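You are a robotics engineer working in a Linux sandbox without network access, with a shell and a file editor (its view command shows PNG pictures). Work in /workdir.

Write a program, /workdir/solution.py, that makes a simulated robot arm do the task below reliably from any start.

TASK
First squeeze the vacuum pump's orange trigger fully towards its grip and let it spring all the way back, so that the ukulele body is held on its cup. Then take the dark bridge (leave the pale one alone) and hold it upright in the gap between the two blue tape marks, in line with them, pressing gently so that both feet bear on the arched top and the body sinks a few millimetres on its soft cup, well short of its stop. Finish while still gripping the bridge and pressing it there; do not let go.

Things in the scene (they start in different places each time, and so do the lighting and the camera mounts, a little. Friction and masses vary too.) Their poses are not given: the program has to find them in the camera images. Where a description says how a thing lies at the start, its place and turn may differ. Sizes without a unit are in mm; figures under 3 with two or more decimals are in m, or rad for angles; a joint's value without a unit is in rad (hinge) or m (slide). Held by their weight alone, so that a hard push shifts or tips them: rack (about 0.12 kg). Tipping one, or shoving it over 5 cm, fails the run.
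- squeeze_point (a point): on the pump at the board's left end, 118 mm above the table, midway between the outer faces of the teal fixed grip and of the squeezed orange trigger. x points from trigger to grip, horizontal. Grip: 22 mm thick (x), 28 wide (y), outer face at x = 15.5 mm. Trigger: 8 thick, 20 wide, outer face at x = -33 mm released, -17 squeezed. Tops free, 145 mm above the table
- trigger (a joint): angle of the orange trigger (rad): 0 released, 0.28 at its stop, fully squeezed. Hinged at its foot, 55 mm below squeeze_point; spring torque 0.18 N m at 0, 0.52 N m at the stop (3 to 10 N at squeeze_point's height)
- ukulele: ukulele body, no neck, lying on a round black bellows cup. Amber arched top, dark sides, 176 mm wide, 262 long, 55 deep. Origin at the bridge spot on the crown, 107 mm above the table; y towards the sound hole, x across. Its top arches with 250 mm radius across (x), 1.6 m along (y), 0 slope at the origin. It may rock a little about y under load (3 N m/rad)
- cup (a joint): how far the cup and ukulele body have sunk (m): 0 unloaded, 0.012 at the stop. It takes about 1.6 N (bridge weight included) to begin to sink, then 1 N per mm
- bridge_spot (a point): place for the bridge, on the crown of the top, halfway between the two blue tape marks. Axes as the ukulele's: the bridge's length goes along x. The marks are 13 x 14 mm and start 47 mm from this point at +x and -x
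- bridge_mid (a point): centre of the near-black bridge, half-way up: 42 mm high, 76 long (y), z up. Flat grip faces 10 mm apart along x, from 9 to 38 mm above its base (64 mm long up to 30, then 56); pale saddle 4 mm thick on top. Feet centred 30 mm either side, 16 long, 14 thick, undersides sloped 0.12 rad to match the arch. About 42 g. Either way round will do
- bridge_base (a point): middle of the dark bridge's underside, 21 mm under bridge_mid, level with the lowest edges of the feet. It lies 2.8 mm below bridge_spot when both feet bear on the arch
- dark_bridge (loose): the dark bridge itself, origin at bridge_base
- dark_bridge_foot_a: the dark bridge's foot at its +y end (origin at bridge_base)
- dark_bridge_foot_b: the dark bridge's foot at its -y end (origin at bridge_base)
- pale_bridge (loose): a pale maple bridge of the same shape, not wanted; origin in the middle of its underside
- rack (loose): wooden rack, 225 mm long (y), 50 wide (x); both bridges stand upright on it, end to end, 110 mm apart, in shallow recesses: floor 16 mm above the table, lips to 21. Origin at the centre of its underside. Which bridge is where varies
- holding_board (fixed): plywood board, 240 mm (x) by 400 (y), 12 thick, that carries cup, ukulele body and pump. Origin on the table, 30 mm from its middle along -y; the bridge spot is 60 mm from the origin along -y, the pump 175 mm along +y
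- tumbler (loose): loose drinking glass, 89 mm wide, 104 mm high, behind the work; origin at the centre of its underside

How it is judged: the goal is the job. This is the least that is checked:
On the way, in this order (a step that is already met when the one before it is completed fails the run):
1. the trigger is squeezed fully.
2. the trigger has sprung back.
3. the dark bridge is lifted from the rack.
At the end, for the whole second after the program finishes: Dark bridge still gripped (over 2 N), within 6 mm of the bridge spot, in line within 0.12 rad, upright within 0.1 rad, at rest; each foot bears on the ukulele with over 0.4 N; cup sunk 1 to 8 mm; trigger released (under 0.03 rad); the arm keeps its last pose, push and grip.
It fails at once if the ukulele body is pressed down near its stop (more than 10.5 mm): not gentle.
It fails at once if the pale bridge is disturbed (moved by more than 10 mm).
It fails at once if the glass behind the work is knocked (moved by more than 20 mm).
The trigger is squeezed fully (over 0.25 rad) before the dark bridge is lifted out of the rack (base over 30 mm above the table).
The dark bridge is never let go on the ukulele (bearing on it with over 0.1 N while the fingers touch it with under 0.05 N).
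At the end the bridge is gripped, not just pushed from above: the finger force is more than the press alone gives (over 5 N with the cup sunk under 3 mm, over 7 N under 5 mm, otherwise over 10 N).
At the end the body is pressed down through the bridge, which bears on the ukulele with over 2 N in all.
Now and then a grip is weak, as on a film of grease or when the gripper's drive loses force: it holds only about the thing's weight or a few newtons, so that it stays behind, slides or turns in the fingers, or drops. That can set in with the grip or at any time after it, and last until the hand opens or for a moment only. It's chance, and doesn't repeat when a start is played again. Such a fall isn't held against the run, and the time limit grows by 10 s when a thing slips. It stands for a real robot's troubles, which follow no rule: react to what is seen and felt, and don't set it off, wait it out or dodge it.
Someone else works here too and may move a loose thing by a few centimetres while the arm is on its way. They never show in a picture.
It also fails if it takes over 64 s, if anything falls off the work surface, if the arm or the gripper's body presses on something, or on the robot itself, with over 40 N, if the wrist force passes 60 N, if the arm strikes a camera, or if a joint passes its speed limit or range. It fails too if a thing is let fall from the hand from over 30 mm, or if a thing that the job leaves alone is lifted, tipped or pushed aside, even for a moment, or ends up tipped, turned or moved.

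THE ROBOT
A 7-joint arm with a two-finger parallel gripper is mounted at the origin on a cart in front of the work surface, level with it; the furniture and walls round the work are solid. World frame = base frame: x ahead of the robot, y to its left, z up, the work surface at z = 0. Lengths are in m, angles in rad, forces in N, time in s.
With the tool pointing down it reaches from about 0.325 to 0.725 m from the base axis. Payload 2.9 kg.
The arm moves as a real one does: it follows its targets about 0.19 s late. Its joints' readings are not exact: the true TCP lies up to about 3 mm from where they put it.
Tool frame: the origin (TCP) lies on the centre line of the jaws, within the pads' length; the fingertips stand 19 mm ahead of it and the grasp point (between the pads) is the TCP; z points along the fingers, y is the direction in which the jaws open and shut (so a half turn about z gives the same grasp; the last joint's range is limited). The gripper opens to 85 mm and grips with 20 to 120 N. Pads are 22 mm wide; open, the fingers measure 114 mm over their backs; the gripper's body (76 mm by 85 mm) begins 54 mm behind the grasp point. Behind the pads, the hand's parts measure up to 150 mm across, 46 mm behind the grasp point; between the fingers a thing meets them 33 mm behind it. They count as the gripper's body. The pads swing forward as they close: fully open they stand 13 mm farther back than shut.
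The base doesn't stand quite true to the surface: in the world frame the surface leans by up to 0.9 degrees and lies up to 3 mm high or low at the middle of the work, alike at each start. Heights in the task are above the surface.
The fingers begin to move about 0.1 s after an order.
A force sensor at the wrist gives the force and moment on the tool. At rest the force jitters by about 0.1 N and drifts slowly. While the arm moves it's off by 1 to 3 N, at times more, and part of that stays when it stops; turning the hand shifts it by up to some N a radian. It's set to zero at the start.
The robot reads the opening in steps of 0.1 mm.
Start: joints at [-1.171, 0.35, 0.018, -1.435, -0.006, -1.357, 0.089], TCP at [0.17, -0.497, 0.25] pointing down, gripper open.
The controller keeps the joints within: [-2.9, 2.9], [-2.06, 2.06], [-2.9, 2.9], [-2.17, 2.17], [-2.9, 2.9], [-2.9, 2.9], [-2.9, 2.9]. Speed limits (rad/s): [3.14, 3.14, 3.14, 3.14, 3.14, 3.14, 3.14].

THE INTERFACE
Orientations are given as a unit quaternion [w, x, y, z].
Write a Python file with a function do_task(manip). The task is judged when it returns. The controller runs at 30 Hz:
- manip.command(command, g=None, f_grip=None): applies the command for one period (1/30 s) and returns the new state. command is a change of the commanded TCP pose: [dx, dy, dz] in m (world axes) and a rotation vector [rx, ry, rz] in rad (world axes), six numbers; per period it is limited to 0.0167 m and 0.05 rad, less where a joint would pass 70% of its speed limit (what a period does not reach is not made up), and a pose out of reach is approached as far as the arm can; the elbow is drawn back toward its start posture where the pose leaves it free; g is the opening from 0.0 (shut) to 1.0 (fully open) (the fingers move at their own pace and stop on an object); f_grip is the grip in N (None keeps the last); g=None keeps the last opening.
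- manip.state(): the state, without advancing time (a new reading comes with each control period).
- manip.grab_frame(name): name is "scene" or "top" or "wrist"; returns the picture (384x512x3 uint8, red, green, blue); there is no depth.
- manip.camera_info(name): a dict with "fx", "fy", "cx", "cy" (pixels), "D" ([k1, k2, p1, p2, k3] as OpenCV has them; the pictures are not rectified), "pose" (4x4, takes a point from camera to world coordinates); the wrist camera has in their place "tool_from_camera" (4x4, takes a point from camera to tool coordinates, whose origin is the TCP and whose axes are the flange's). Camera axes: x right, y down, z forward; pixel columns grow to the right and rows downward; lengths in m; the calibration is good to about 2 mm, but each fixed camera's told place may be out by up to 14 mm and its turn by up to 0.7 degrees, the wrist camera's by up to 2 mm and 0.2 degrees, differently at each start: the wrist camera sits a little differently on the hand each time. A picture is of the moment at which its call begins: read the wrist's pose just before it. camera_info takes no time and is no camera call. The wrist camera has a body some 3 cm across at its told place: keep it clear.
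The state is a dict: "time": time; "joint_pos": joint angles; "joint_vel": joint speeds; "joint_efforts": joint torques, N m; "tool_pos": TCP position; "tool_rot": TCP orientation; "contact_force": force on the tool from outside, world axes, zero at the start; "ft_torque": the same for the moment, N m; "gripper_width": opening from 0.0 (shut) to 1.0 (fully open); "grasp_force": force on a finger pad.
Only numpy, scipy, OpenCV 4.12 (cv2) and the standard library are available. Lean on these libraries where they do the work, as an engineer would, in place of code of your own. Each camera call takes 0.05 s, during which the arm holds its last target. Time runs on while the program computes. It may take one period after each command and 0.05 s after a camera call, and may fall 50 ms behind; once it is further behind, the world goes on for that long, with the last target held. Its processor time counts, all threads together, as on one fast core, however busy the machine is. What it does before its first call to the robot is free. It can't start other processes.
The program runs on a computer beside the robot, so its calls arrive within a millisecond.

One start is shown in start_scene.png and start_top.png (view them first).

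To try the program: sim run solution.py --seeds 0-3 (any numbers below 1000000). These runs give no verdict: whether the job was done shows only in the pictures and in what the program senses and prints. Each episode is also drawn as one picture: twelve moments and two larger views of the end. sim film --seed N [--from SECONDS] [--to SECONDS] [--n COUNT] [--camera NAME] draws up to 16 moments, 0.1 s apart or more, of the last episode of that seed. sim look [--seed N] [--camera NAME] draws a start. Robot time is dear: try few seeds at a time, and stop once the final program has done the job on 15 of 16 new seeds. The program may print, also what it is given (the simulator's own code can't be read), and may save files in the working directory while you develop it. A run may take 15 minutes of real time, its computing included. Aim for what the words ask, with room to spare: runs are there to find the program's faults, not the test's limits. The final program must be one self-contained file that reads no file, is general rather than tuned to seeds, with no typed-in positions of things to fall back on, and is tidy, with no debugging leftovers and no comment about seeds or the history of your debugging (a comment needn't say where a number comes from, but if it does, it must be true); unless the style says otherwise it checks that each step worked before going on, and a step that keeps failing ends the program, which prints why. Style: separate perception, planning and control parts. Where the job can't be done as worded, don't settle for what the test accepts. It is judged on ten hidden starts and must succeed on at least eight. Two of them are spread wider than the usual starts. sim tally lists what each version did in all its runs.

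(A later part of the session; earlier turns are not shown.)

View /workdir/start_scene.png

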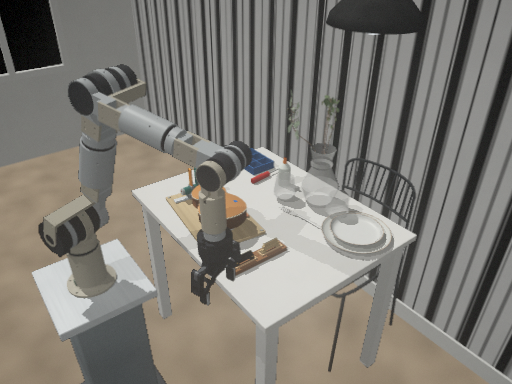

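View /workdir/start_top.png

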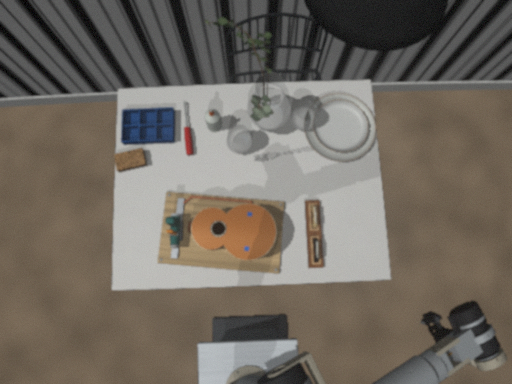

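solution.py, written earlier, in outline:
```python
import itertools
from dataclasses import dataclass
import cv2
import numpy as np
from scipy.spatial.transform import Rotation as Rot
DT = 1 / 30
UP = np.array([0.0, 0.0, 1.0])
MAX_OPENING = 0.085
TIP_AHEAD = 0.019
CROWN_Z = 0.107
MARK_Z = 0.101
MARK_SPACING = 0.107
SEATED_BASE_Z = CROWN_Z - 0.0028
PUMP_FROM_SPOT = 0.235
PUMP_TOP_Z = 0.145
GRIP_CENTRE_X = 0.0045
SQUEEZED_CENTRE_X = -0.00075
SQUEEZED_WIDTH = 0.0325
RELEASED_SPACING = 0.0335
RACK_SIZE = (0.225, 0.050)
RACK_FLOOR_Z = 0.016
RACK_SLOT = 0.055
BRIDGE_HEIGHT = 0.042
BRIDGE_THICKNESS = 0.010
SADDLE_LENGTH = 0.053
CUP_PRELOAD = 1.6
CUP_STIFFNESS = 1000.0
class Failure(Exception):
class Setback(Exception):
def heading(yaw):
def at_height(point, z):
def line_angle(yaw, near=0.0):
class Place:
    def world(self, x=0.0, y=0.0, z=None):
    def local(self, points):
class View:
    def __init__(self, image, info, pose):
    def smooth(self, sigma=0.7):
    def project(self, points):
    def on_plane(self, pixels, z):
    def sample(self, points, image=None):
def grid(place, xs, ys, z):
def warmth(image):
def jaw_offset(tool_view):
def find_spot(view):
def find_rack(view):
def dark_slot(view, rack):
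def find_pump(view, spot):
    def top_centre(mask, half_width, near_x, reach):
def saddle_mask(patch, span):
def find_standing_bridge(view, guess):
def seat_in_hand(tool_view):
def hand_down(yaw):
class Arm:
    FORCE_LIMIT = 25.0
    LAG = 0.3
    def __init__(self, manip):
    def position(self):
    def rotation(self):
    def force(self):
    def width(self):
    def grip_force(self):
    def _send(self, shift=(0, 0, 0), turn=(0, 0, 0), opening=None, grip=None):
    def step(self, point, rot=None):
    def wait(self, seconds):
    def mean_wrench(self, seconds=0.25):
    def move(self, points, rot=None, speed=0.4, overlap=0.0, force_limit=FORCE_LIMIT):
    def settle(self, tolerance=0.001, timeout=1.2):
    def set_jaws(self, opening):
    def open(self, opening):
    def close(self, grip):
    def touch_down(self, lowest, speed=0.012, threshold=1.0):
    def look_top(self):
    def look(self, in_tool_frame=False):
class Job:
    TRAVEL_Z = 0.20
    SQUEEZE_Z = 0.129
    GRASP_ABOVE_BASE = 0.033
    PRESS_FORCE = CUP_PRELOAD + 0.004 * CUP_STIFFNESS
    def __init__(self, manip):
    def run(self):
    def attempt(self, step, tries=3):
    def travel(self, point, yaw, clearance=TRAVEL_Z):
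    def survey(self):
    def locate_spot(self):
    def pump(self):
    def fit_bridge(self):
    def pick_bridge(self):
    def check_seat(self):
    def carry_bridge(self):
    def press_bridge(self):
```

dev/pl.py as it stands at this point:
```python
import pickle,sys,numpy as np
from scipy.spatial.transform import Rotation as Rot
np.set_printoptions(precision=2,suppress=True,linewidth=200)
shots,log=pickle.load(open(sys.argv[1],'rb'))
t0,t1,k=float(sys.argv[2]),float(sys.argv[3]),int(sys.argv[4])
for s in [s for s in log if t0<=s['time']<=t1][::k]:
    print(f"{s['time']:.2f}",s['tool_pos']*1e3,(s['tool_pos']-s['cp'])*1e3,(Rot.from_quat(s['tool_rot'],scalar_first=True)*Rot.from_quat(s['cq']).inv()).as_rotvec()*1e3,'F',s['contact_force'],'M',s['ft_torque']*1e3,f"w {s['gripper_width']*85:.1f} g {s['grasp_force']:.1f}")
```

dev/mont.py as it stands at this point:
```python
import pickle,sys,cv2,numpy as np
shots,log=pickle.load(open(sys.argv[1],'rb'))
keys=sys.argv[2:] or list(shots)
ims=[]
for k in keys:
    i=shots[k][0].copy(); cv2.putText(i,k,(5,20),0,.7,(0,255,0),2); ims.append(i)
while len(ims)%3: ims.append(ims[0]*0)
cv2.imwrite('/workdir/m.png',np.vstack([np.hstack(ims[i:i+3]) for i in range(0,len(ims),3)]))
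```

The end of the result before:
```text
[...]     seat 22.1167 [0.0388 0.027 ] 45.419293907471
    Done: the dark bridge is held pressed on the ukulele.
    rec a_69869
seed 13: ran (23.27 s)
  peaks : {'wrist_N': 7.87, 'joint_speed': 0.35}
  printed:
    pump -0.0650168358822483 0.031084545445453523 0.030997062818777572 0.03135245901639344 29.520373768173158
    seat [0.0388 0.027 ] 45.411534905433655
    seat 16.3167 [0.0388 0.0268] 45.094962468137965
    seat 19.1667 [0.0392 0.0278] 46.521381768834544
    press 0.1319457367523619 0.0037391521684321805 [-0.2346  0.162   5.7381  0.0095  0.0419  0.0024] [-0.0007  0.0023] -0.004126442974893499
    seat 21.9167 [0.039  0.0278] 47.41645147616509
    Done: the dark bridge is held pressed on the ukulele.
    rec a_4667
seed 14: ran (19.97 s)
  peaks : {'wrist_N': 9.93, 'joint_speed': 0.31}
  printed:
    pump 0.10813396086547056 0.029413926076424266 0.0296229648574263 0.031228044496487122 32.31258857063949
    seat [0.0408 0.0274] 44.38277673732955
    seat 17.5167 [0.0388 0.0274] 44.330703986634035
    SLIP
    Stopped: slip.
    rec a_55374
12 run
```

```bash
cd /workdir; cat > dev/rl.py <<'E'
import pickle,sys,numpy as np
np.set_printoptions(precision=2,suppress=True,linewidth=200)
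fr,log=pickle.load(open(f'/workdir/dev/rec/{sys.argv[1]}.pkl','rb'))
t0,t1,k=float(sys.argv[2]),float(sys.argv[3]),int(sys.argv[4])
for s in [s for s in log if t0<=s['time']<=t1][::k]:
    print(f"{s['time']:.2f}",s['tool_pos']*1e3,'F',s['contact_force'],'M',s['ft_torque']*1e3,f"w {s['gripper_width']*85:.1f} g {s['grasp_force']:.1f}")
E
cat > dev/rm.py <<'E'
import pickle,sys,cv2,numpy as np
ims=[]
for a in sys.argv[1:]:
    f,sl=a.split('@'); fr,log=pickle.load(open(f'/workdir/dev/rec/{f}.pkl','rb'))
    for j in eval(f'list(range(len(fr)))[{sl}]'):
        n,im,info,st=fr[j]; i=im[...,::-1].copy(); cv2.putText(i,f"{f} #{j} {st['time']:.1f}",(5,20),0,.6,(0,255,0),2); ims.append(i)
while len(ims)%3: ims.append(ims[0]*0)
cv2.imwrite('/workdir/m.png',np.vstack([np.hstack(ims[i:i+3]) for i in range(0,len(ims),3)]))
E
python3 dev/rl.py a_66722 14.8 18 2; echo; python3 dev/rl.py a_98070 17.5 23 4;echo; python3 dev/rl.py a_4667 16 20 3; python3 dev/rm.py a_66722@-4:-1 a_98070@-4:-1 a_55374@-5:-2 a_34411@-3:
```

View /workdir/m.png

```text
14.80 [ 508.92 -282.1    52.49] F [-0.51 -1.05 -0.3 ] M [-55.68  31.97  25.92] w 50.0 g 0.0
14.87 [ 508.91 -282.15   50.88] F [-0.38 -0.78  0.25] M [-28.56  30.36  13.04] w 50.0 g 0.0
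14.93 [ 508.91 -282.15   50.07] F [-0.54 -0.81  0.16] M [-53.1   31.25  36.54] w 50.0 g 0.0
15.00 [ 508.89 -282.13   49.61] F [-0.37 -0.78  0.36] M [-45.1   40.34  30.51] w 50.0 g 0.0
15.07 [ 508.77 -282.09   49.18] F [-0.64 -0.73  0.21] M [-55.06  36.2   33.41] w 50.0 g 0.0
15.13 [ 508.64 -281.99   48.76] F [-0.52 -0.79  0.27] M [-44.29  32.71  29.27] w 50.0 g 0.0
15.20 [ 508.47 -281.92   48.36] F [-0.79 -0.67  0.1 ] M [-44.34  30.74  44.23] w 50.0 g 0.0
15.27 [ 508.33 -281.85   47.98] F [-0.69 -0.69 -0.06] M [-35.49  33.27  28.23] w 41.7 g 0.0
15.33 [ 508.22 -281.8    47.67] F [-0.52 -0.66 -0.18] M [-46.21  26.33  30.64] w 31.9 g 0.0
15.40 [ 508.1  -281.76   47.37] F [-0.4  -0.81 -0.13] M [-46.99  28.27  23.11] w 21.9 g 0.0
15.47 [ 508.01 -281.69   47.07] F [-0.62 -0.54 -0.08] M [-35.5   24.85  22.61] w 11.9 g 0.0
15.53 [ 508.   -281.71   47.05] F [-0.74 -0.28  2.84] M [18.13 45.76 33.04] w 9.1 g 45.2
15.60 [ 508.   -281.71   47.02] F [-0.56 -0.06  3.87] M [38.24 26.01 26.17] w 9.1 g 45.3
15.72 [ 508.   -281.7    47.07] F [-0.32 -0.6   1.95] M [-39.81  -7.05  26.8 ] w 9.1 g 45.2
15.78 [ 507.94 -281.64   47.23] F [-0.54 -0.69 -0.93] M [-37.42  41.69  31.86] w 9.7 g 16.9
15.85 [ 508.53 -281.9    48.94] F [ 1.04 -1.51 -1.33] M [-85.73 -72.14  31.9 ] w 9.7 g 14.3
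15.92 [ 507.44 -281.43   52.11] F [-1.04 -0.8  -0.67] M [-54.08  27.27  41.24] w 9.7 g 14.1
15.98 [ 506.39 -281.01   55.57] F [-0.7  -1.06 -0.15] M [-69.44  13.52  37.67] w 9.7 g 14.0
16.05 [ 506.22 -280.94   58.53] F [-0.6  -0.76 -0.52] M [-61.16  25.3   36.27] w 9.7 g 14.0
16.12 [ 506.88 -281.22   60.74] F [-0.35 -0.88 -0.12] M [-64.7    2.95  24.93] w 9.7 g 14.0
16.23 [ 507.54 -281.48   62.49] F [-0.35 -0.66 -0.66] M [-68.44  -0.19  22.24] w 9.7 g 14.0
16.30 [ 507.79 -281.58   62.92] F [-0.1  -0.88 -0.52] M [-62.67  -0.53  25.4 ] w 9.7 g 14.0
16.37 [ 507.97 -281.67   63.21] F [-0.21 -0.82 -0.63] M [-64.21  11.34  25.58] w 9.7 g 14.0
16.43 [ 508.12 -281.72   63.38] F [-0.01 -0.97 -0.79] M [-65.8    9.4   24.27] w 9.7 g 14.0
16.50 [ 508.24 -281.78   63.51] F [-0.06 -0.93 -0.6 ] M [-67.95  11.55  17.61] w 9.7 g 14.0
16.57 [ 508.38 -281.86   63.66] F [-0.04 -0.68 -0.77] M [-50.37   8.93  17.84] w 9.7 g 14.0
16.63 [ 508.54 -281.92   63.8 ] F [-0.35 -0.77 -0.58] M [-59.71  28.47  27.52] w 9.7 g 14.0
16.70 [ 508.69 -281.98   63.94] F [-0.26 -0.8  -0.57] M [-42.4   13.57  34.92] w 9.7 g 14.0
16.77 [ 508.83 -282.07   64.07] F [-0.35 -0.92 -0.27] M [-67.15  11.69  35.28] w 9.7 g 14.0
16.83 [ 508.97 -282.1    64.17] F [-0.37 -0.84 -0.39] M [-52.24  21.81  35.43] w 9.7 g 14.0
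16.90 [ 509.09 -282.18   64.29] F [-0.43 -0.9  -0.36] M [-50.8   22.18  26.33] w 9.7 g 14.0
16.97 [ 509.22 -282.24   64.4 ] F [-0.23 -0.77 -0.26] M [-59.23  21.3   30.73] w 9.7 g 14.0
17.03 [ 509.35 -282.28   64.51] F [-0.39 -0.83 -0.36] M [-51.68  22.29  34.98] w 9.7 g 14.0
17.10 [ 509.48 -282.35   64.61] F [-0.45 -0.95 -0.38] M [-57.25  24.46  28.57] w 9.7 g 14.0
17.17 [ 509.6  -282.42   64.73] F [-0.24 -0.9  -0.33] M [-54.54  30.36  37.01] w 9.7 g 14.0

17.52 [ 473.7  -337.16   70.38] F [ 0.26 -0.27 -1.37] M [ 9.91 -9.74 29.74] w 9.1 g 44.6
17.66 [ 474.17 -337.49   87.95] F [-0.97 -0.6  -1.38] M [ 3.2  -5.19 33.78] w 9.1 g 44.6
17.79 [ 474.67 -337.74  113.97] F [ 0.11 -0.44 -0.46] M [-9.51 -8.92 26.2 ] w 9.1 g 44.6
17.93 [ 475.12 -334.96  139.14] F [ 0.21 -2.01 -0.21] M [-43.96  15.36  32.46] w 9.1 g 44.6
18.06 [ 479.67 -320.37  154.98] F [-0.08 -0.98  0.28] M [-5.99 34.78 15.72] w 9.1 g 44.6
18.19 [ 488.14 -292.47  160.02] F [ 0.12 -1.81 -0.46] M [-30.85  -2.44  27.19] w 9.1 g 44.6
18.32 [ 497.23 -254.3   161.17] F [ 0.1  -0.95 -0.42] M [-18.03  15.42  16.63] w 9.1 g 44.6
18.46 [ 508.86 -209.09  161.57] F [-1.12 -1.19 -0.18] M [-6.41  9.99 31.65] w 9.1 g 44.6
18.59 [ 521.23 -160.03  161.72] F [ 0.08 -0.43 -1.49] M [  9.07 -14.2   32.94] w 9.1 g 44.6
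18.73 [ 533.3  -110.89  161.76] F [ 0.23  0.31 -1.07] M [ 17.12 -11.45  22.23] w 9.1 g 44.6
18.86 [542.58 -63.84 161.58] F [ 0.4   0.59 -2.78] M [29.4  14.81 31.44] w 9.1 g 44.6
18.99 [551.39 -22.98 163.42] F [ 0.71  0.   -1.25] M [ 87.55 -16.75  33.5 ] w 9.1 g 44.6
19.12 [557.17   3.43 163.53] F [-0.33  0.73 -0.56] M [ 96.62 -11.28  12.87] w 9.1 g 44.6
19.26 [559.75  15.54 159.66] F [ 0.62 -0.37  0.21] M [ 52.   -25.14  19.48] w 9.1 g 44.6
19.39 [561.16  19.34 153.35] F [ 0.63 -0.78 -0.68] M [ 31.25 -16.17  30.59] w 9.1 g 44.6
19.52 [562.62  19.18 150.63] F [-0.19 -0.82 -0.56] M [ 8.5  -3.41 19.47] w 9.1 g 44.6
19.66 [563.06  16.4  149.73] F [ 0.17 -0.62 -0.59] M [21.27 -2.95 33.98] w 9.1 g 44.6
19.79 [562.96  12.73 149.17] F [-0.01 -1.71 -0.27] M [-76.26 -14.33  14.81] w 9.1 g 44.6
19.93 [561.82  17.58 147.61] F [ 0.06 -0.84 -0.65] M [ 39.13 -13.17  28.16] w 9.1 g 44.6
20.06 [561.13  20.74 146.67] F [ 0.01 -0.63 -0.49] M [16.52 -5.26 26.97] w 9.1 g 44.6
20.19 [560.75  21.05 146.13] F [ 0.24 -0.72 -0.44] M [22.19  4.25 29.64] w 9.1 g 44.6
20.32 [560.45  20.01 145.74] F [ 0.13 -0.72 -0.58] M [-5.81 -5.15 15.85] w 9.1 g 44.6
20.46 [560.18  19.96 145.42] F [ 0.01 -0.78 -0.34] M [ 5.81 -5.01 25.49] w 9.1 g 44.6
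20.59 [559.95  19.7  145.16] F [ 0.14 -0.73 -0.31] M [ 7.88 -3.48 11.28] w 9.1 g 44.6
20.73 [559.73  19.44 144.95] F [ 0.15 -0.77 -0.43] M [ 6.35 -6.77 29.07] w 9.7 g 10.6
20.91 [560.64  19.24 145.67] F [ 0.06 -0.82 -0.58] M [16.84 -9.96 19.98] w 9.8 g 8.6
21.04 [561.5   19.23 146.34] F [ 0.22 -0.91 -0.51] M [ 9.39 -4.07 26.92] w 9.8 g 8.6
21.18 [561.87  19.24 146.63] F [ 0.04 -0.78 -0.54] M [ 11.86 -16.87  28.37] w 9.8 g 8.6
21.31 [562.04  19.24 146.73] F [ 0.03 -0.85 -0.61] M [ 2.68  1.6  23.39] w 9.8 g 8.6
21.44 [562.13  19.26 146.8 ] F [ 0.06 -0.68 -0.76] M [12.34 -6.63 33.92] w 9.8 g 8.6
21.57 [562.19  19.26 146.83] F [ 0.01 -0.85 -0.6 ] M [23.42 -5.61 13.03] w 9.8 g 8.6
21.71 [562.21  19.26 146.84] F [ 0.02 -0.85 -0.52] M [  1.28 -11.44  19.64] w 9.8 g 8.6
21.84 [562.25  19.25 146.87] F [ 0.   -0.85 -0.64] M [  5.75 -11.25  30.81] w 9.8 g 8.6

16.02 [ 626.64 -245.22   47.96] F [ 1.03 -0.74 -0.03] M [-47.67 -10.23  34.18] w 9.2 g 45.2
16.12 [ 625.17 -244.53   51.35] F [ 1.05 -0.71 -0.  ] M [  1.86 -19.8   31.52] w 9.2 g 45.1
16.22 [ 624.27 -244.38   56.35] F [ 0.59 -0.83 -0.78] M [ 1.13  6.61 18.89] w 9.2 g 45.1
16.32 [ 625.25 -244.74   60.11] F [ 0.86 -0.58 -0.55] M [ -0.16 -17.7   30.87] w 9.2 g 45.1
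16.47 [ 626.01 -244.98   62.51] F [ 1.   -0.75 -0.47] M [-4.76 -0.78 32.75] w 9.2 g 45.1
16.57 [ 625.97 -244.9    65.6 ] F [ 0.86 -0.96 -1.18] M [-2.94 -8.28 26.53] w 9.2 g 45.1
16.67 [ 626.22 -244.99   75.33] F [ 1.2  -0.2  -0.58] M [-1.87 -2.62 30.23] w 9.2 g 45.1
16.77 [ 626.78 -245.23   91.97] F [ 0.69 -1.31 -0.36] M [ -9.69 -15.63  37.  ] w 9.2 g 45.1
16.87 [ 627.09 -245.34  112.1 ] F [ 1.49 -0.29 -0.62] M [-18.72   1.97  23.33] w 9.2 g 45.1
16.97 [ 626.33 -243.87  131.62] F [ 1.72 -1.48  0.11] M [-37.16 -28.4   46.24] w 9.2 g 45.1
17.07 [ 624.44 -237.61  147.26] F [ 0.06 -0.9   0.01] M [-53.62  44.08  24.4 ] w 9.2 g 45.1
17.17 [ 623.09 -221.92  156.53] F [ 1.83 -1.5   0.07] M [-66.98 -84.38  16.98] w 9.2 g 45.1
17.27 [ 617.83 -199.45  159.1 ] F [ 0.9  -0.57 -0.19] M [-45.03  -0.32  20.9 ] w 9.2 g 45.1
17.37 [ 612.   -171.29  160.19] F [ 1.62 -1.14 -1.92] M [-36.22  -5.25  25.63] w 9.2 g 45.1
17.47 [ 605.14 -138.37  160.72] F [ 0.44 -1.63 -0.29] M [-31.62  -4.89  23.63] w 9.2 g 45.1
17.57 [ 597.41 -102.32  160.99] F [ 1.37 -0.71 -0.24] M [-14.7   -5.4   22.14] w 9.2 g 45.1
17.67 [589.15 -64.83 161.14] F [ 0.6   0.15 -0.35] M [-5.75  1.7  29.36] w 9.2 g 45.1
17.77 [580.72 -27.58 161.24] F [ 1.47 -1.46 -0.89] M [-2.61  9.35 29.68] w 9.2 g 45.1
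17.87 [572.52   8.62 161.27] F [-0.18 -1.58  0.48] M [15.11  1.11 14.47] w 9.2 g 45.1
17.97 [564.68  43.61 161.26] F [-0.01 -0.5  -0.13] M [-10.74  -1.2   11.38] w 9.2 g 45.1
18.07 [558.01  69.88 161.24] F [ 1.01 -1.09  0.03] M [-14.67  -0.95  15.78] w 9.2 g 45.1
18.17 [552.79  90.03 161.2 ] F [ 1.16 -0.41 -0.33] M [47.97 22.31 29.35] w 9.7 g 17.4
18.27 [549.54 102.69 160.45] F [ 0.82 -0.03 -0.46] M [48.36 15.08 16.42] w 9.8 g 4.2
18.37 [547.72 107.84 157.36] F [ 0.45 -0.05 -0.67] M [22.6   0.22 15.91] w 9.1 g 46.5
18.47 [546.73 108.48 154.41] F [ 0.79 -0.68 -0.37] M [-6.01  9.49 18.91] w 9.1 g 46.5
18.57 [546.22 107.25 151.27] F [ 0.47 -0.62 -0.73] M [12.69 11.14 19.44] w 9.1 g 46.5
18.67 [546.17 105.03 149.08] F [ 1.04 -0.93 -0.77] M [ 0.51 -5.25 23.58] w 9.1 g 46.5
18.77 [546.18 102.66 147.74] F [ 0.64 -1.92 -0.54] M [-100.69   -9.07   15.22] w 9.1 g 46.5
18.87 [545.64 104.24 146.76] F [ 0.71 -0.31 -0.35] M [25.84  2.92 16.82] w 9.1 g 46.5
18.97 [545.44 104.14 146.1 ] F [ 0.88 -0.93 -0.57] M [-14.74  -6.71  20.15] w 9.1 g 46.5
19.07 [545.09 105.29 145.71] F [ 0.81 -0.83 -0.22] M [-18.9    1.4   14.39] w 9.1 g 46.5
19.17 [544.76 107.09 145.48] F [ 0.37 -0.38 -0.43] M [-0.76 -7.3  20.32] w 9.1 g 46.5
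19.32 [544.5  108.59 145.35] F [ 0.75 -0.76 -0.26] M [-7.19  3.37 22.34] w 9.1 g 46.5
19.42 [544.42 109.01 145.28] F [ 0.62 -0.4  -0.57] M [ -8.7  -14.37  10.57] w 9.1 g 46.5
19.52 [544.34 109.32 145.21] F [ 0.65 -0.63 -0.41] M [-2.59 -6.09 21.25] w 9.1 g 46.5
19.62 [544.24 109.56 145.06] F [ 0.62 -0.37 -0.49] M [-13.71   2.68   9.43] w 9.1 g 46.5
19.72 [544.34 109.82 144.68] F [ 0.56 -0.54 -0.54] M [ -6.41 -10.62  21.87] w 9.1 g 46.5
19.82 [544.24 109.96 143.51] F [ 0.6  -0.54 -0.42] M [-7.92 -1.22 21.52] w 9.1 g 46.5
19.92 [544.2  110.11 142.29] F [ 0.35 -0.71 -0.25] M [-13.75  -3.02  11.74] w 9.1 g 46.5
```

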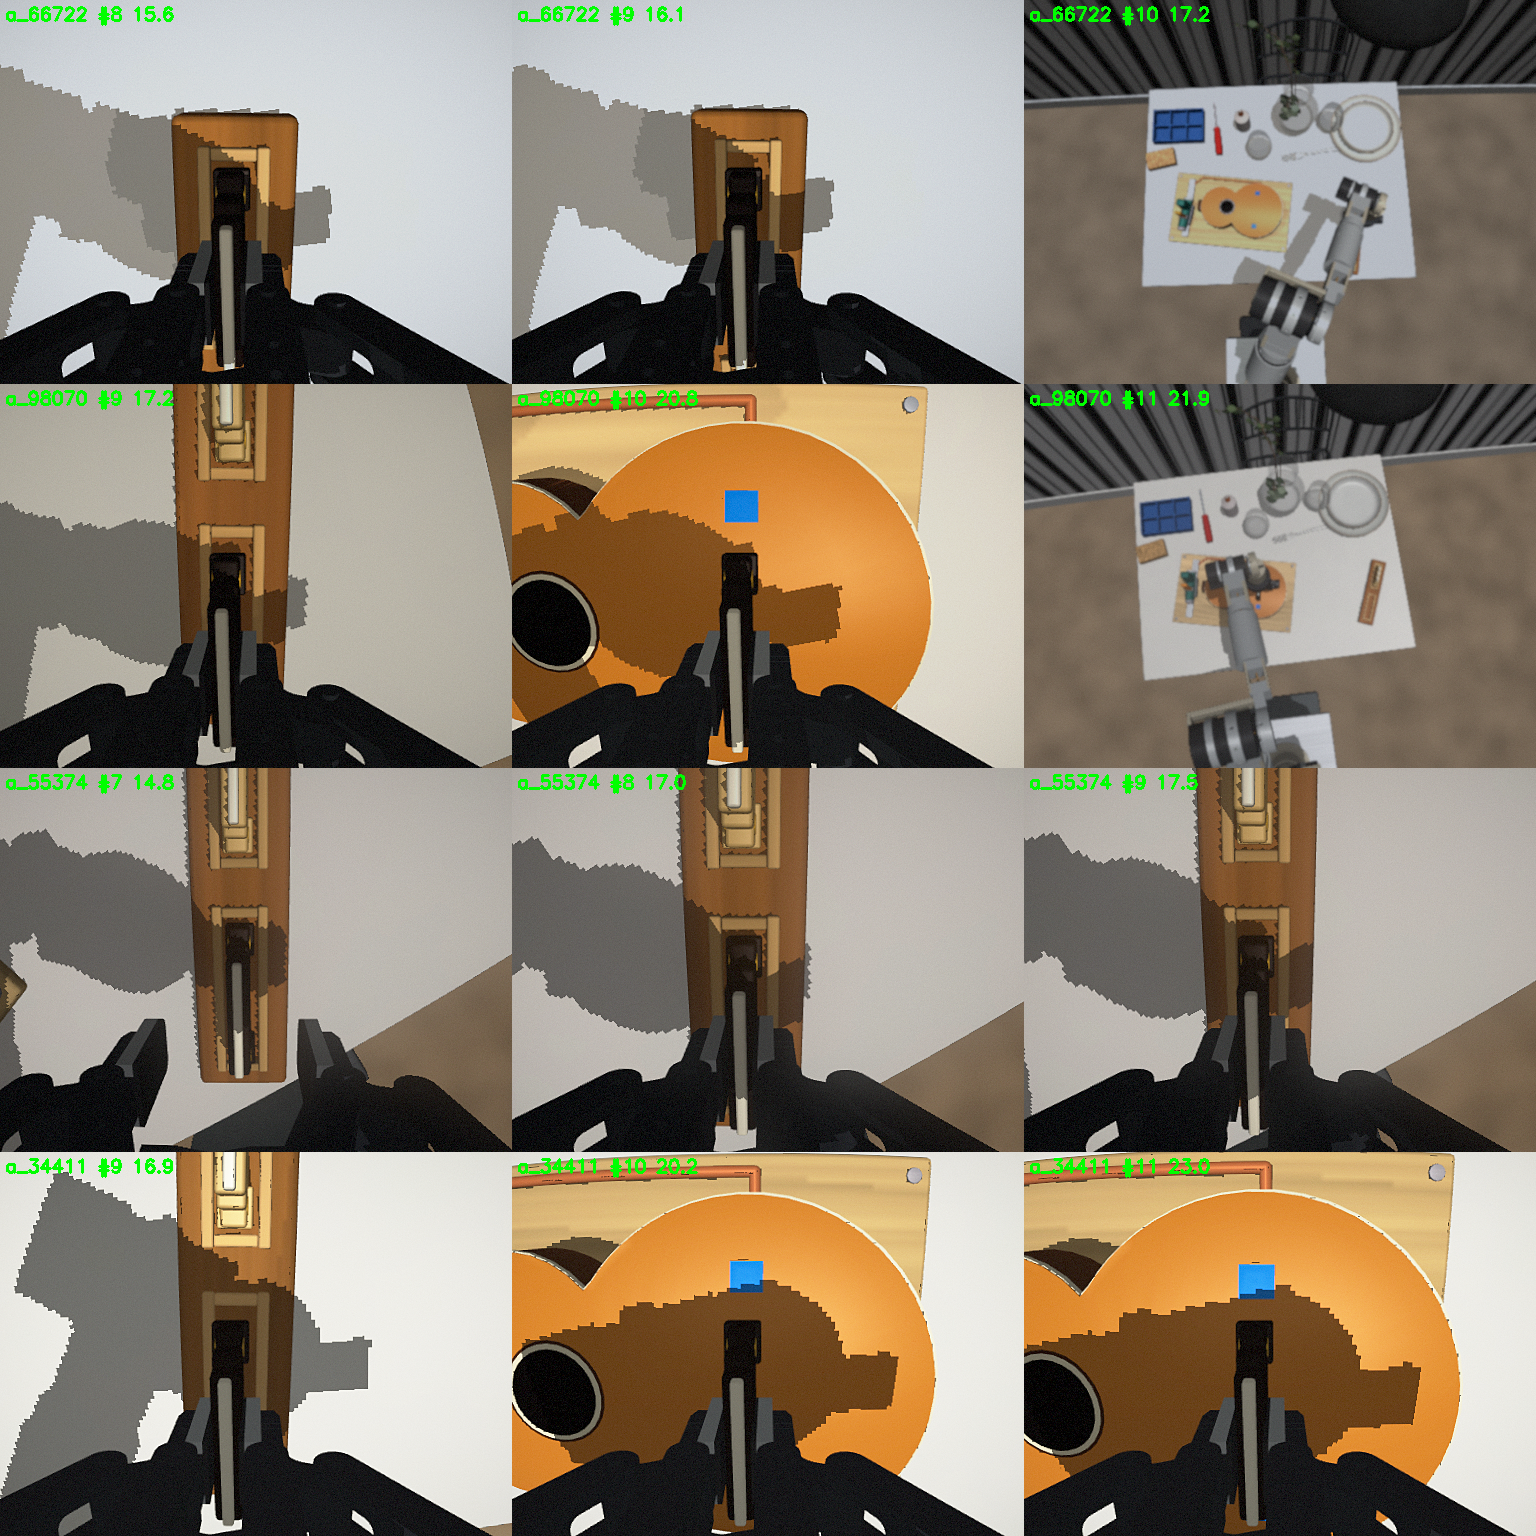

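```bash
cd /workdir; cat > dev/kin.py <<'E'
import pickle,numpy as np,itertools
from scipy.spatial.transform import Rotation as Rot
np.set_printoptions(precision=4,suppress=True)
_,log=pickle.load(open('dev/p1_6227.pkl','rb')); log=log[::7]
Q=np.array([s['joint_pos'] for s in log]); P=np.array([s['tool_pos'] for s in log]); R=Rot.from_quat([s['tool_rot'] for s in log],scalar_first=True)
best=[]
for sg in itertools.product((1,-1),repeat=5):
    s=[1,1,*sg]; F=[Rot.identity(len(Q))]
    for j,ax in enumerate('zyzyzyz'): F.append(F[-1]*Rot.from_euler(ax,s[j]*Q[:,j]))
    E=F[-1].inv()*R; best.append(((E*E.mean().inv()).magnitude().mean(),s,E.mean().as_rotvec(),F))
e,s,E,F=min(best,key=lambda b:b[0]); print(e,s,E)
A=np.concatenate([np.stack([F[j].as_matrix()[:,:,k] for j,k in((0,2),(2,2),(4,2),(6,2),(3,0),(4,0),(5,0),(6,0))],-1)],0).reshape(-1,8)
x,*_=np.linalg.lstsq(A,P.ravel(),rcond=None); print(x,abs(A@x-P.ravel()).max())
E
python3 dev/kin.py; python3 - <<'E'
import pickle,glob,numpy as np,sys
sys.path.insert(0,'/workdir')
from solution import *
np.set_printoptions(precision=3,suppress=True)
for f in sorted(glob.glob('/workdir/dev/rec/a_*')):
    fr,log=pickle.load(open(f,'rb')); n,im,info,st=fr[0]; v=View(im,info,info['pose']); s=find_spot(v); r=find_rack(v); b=dark_slot(v,r)
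    g=[x for x in log if x['time']>13 and x['grasp_force']>20][0]['tool_pos']
    print(f[-11:],s.point[:2],round(s.yaw,2),r.point[:2],round(r.yaw,2),'rack-in-board',s.local(r.point),'err',(g-b.point)[:2])
E
```

```text
3.392932917087259e-16 [1, 1, 1, -1, 1, -1, 1] [ 0.     -0.      3.1416]
[ 3.906   0.4942  0.3968  3.9996 -0.0328 -0.2111  0.2607 -0.0165] 0.08379094757128763
/a_1442.pkl [0.527 0.032] -0.26 [ 0.506 -0.183] 0.03 rack-in-board [ 0.035 -0.213] err [ 0.014 -0.005]
a_34411.pkl [0.527 0.089] 0.05 [ 0.487 -0.296] -0.09 rack-in-board [-0.059 -0.382] err [-0.002  0.014]
a_35321.pkl [0.473 0.01 ] -0.27 [ 0.481 -0.379] 0.17 rack-in-board [ 0.113 -0.372] err [0.015 0.002]
/a_4667.pkl [0.559 0.116] -0.14 [ 0.589 -0.255] 0.27 rack-in-board [ 0.08  -0.364] err [-0.015 -0.005]
a_53709.pkl [ 0.581 -0.023] 0.17 [ 0.514 -0.254] 0.31 rack-in-board [-0.106 -0.216] err [-0.001  0.009]
a_55374.pkl [0.553 0.062] 0.22 [ 0.442 -0.21 ] -0.56 rack-in-board [-0.168 -0.241] err [-0.001 -0.012]
a_55516.pkl [0.542 0.054] -0.15 [ 0.519 -0.303] -0.13 rack-in-board [ 0.03  -0.357] err [-0.007  0.002]
a_66722.pkl [0.552 0.046] -0.13 [ 0.45  -0.272] -0.17 rack-in-board [-0.058 -0.329] err [ 0.004 -0.   ]
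a_69869.pkl [0.561 0.044] -0.2 [ 0.556 -0.182] 0.1 rack-in-board [ 0.041 -0.223] err [-0.001 -0.008]
/a_8305.pkl [0.518 0.104] -0.06 [ 0.491 -0.307] 0.08 rack-in-board [-0.001 -0.412] err [-0.004  0.007]
a_93087.pkl [ 0.586 -0.039] 0.16 [ 0.486 -0.316] -0.39 rack-in-board [-0.142 -0.258] err [-0.013 -0.004]
a_98070.pkl [0.562 0.022] -0.21 [ 0.523 -0.352] -0.38 rack-in-board [ 0.04  -0.374] err [ 0.002 -0.007]
```

```bash
cd /workdir; cat >> dev/kin.py <<'E'
cols=[(0,2),(1,0),(1,1),(2,2),(3,0),(3,1),(4,2),(5,0),(5,1),(6,2),(6,0),(4,0)]
A=np.stack([F[j].as_matrix()[:,:,k] for j,k in cols],-1).reshape(-1,len(cols))
x,*_=np.linalg.lstsq(A,P.ravel(),rcond=None); print(dict(zip(cols,x.round(4).tolist())),abs(A@x-P.ravel()).max())
E
python3 dev/kin.py
```

```text
3.392932917087259e-16 [1, 1, 1, -1, 1, -1, 1] [ 0.     -0.      3.1416]
[ 3.906   0.4942  0.3968  3.9996 -0.0328 -0.2111  0.2607 -0.0165] 0.08379094757128763
{(0, 2): 0.2278, (1, 0): 0.0, (1, 1): 0.0656, (2, 2): 0.4239, (3, 0): 0.0, (3, 1): -0.057, (4, 2): 0.3853, (5, 0): -0.0, (5, 1): -0.0526, (6, 2): 0.2938, (6, 0): 0.0, (4, 0): 0.0} 7.216449660063518e-16
```

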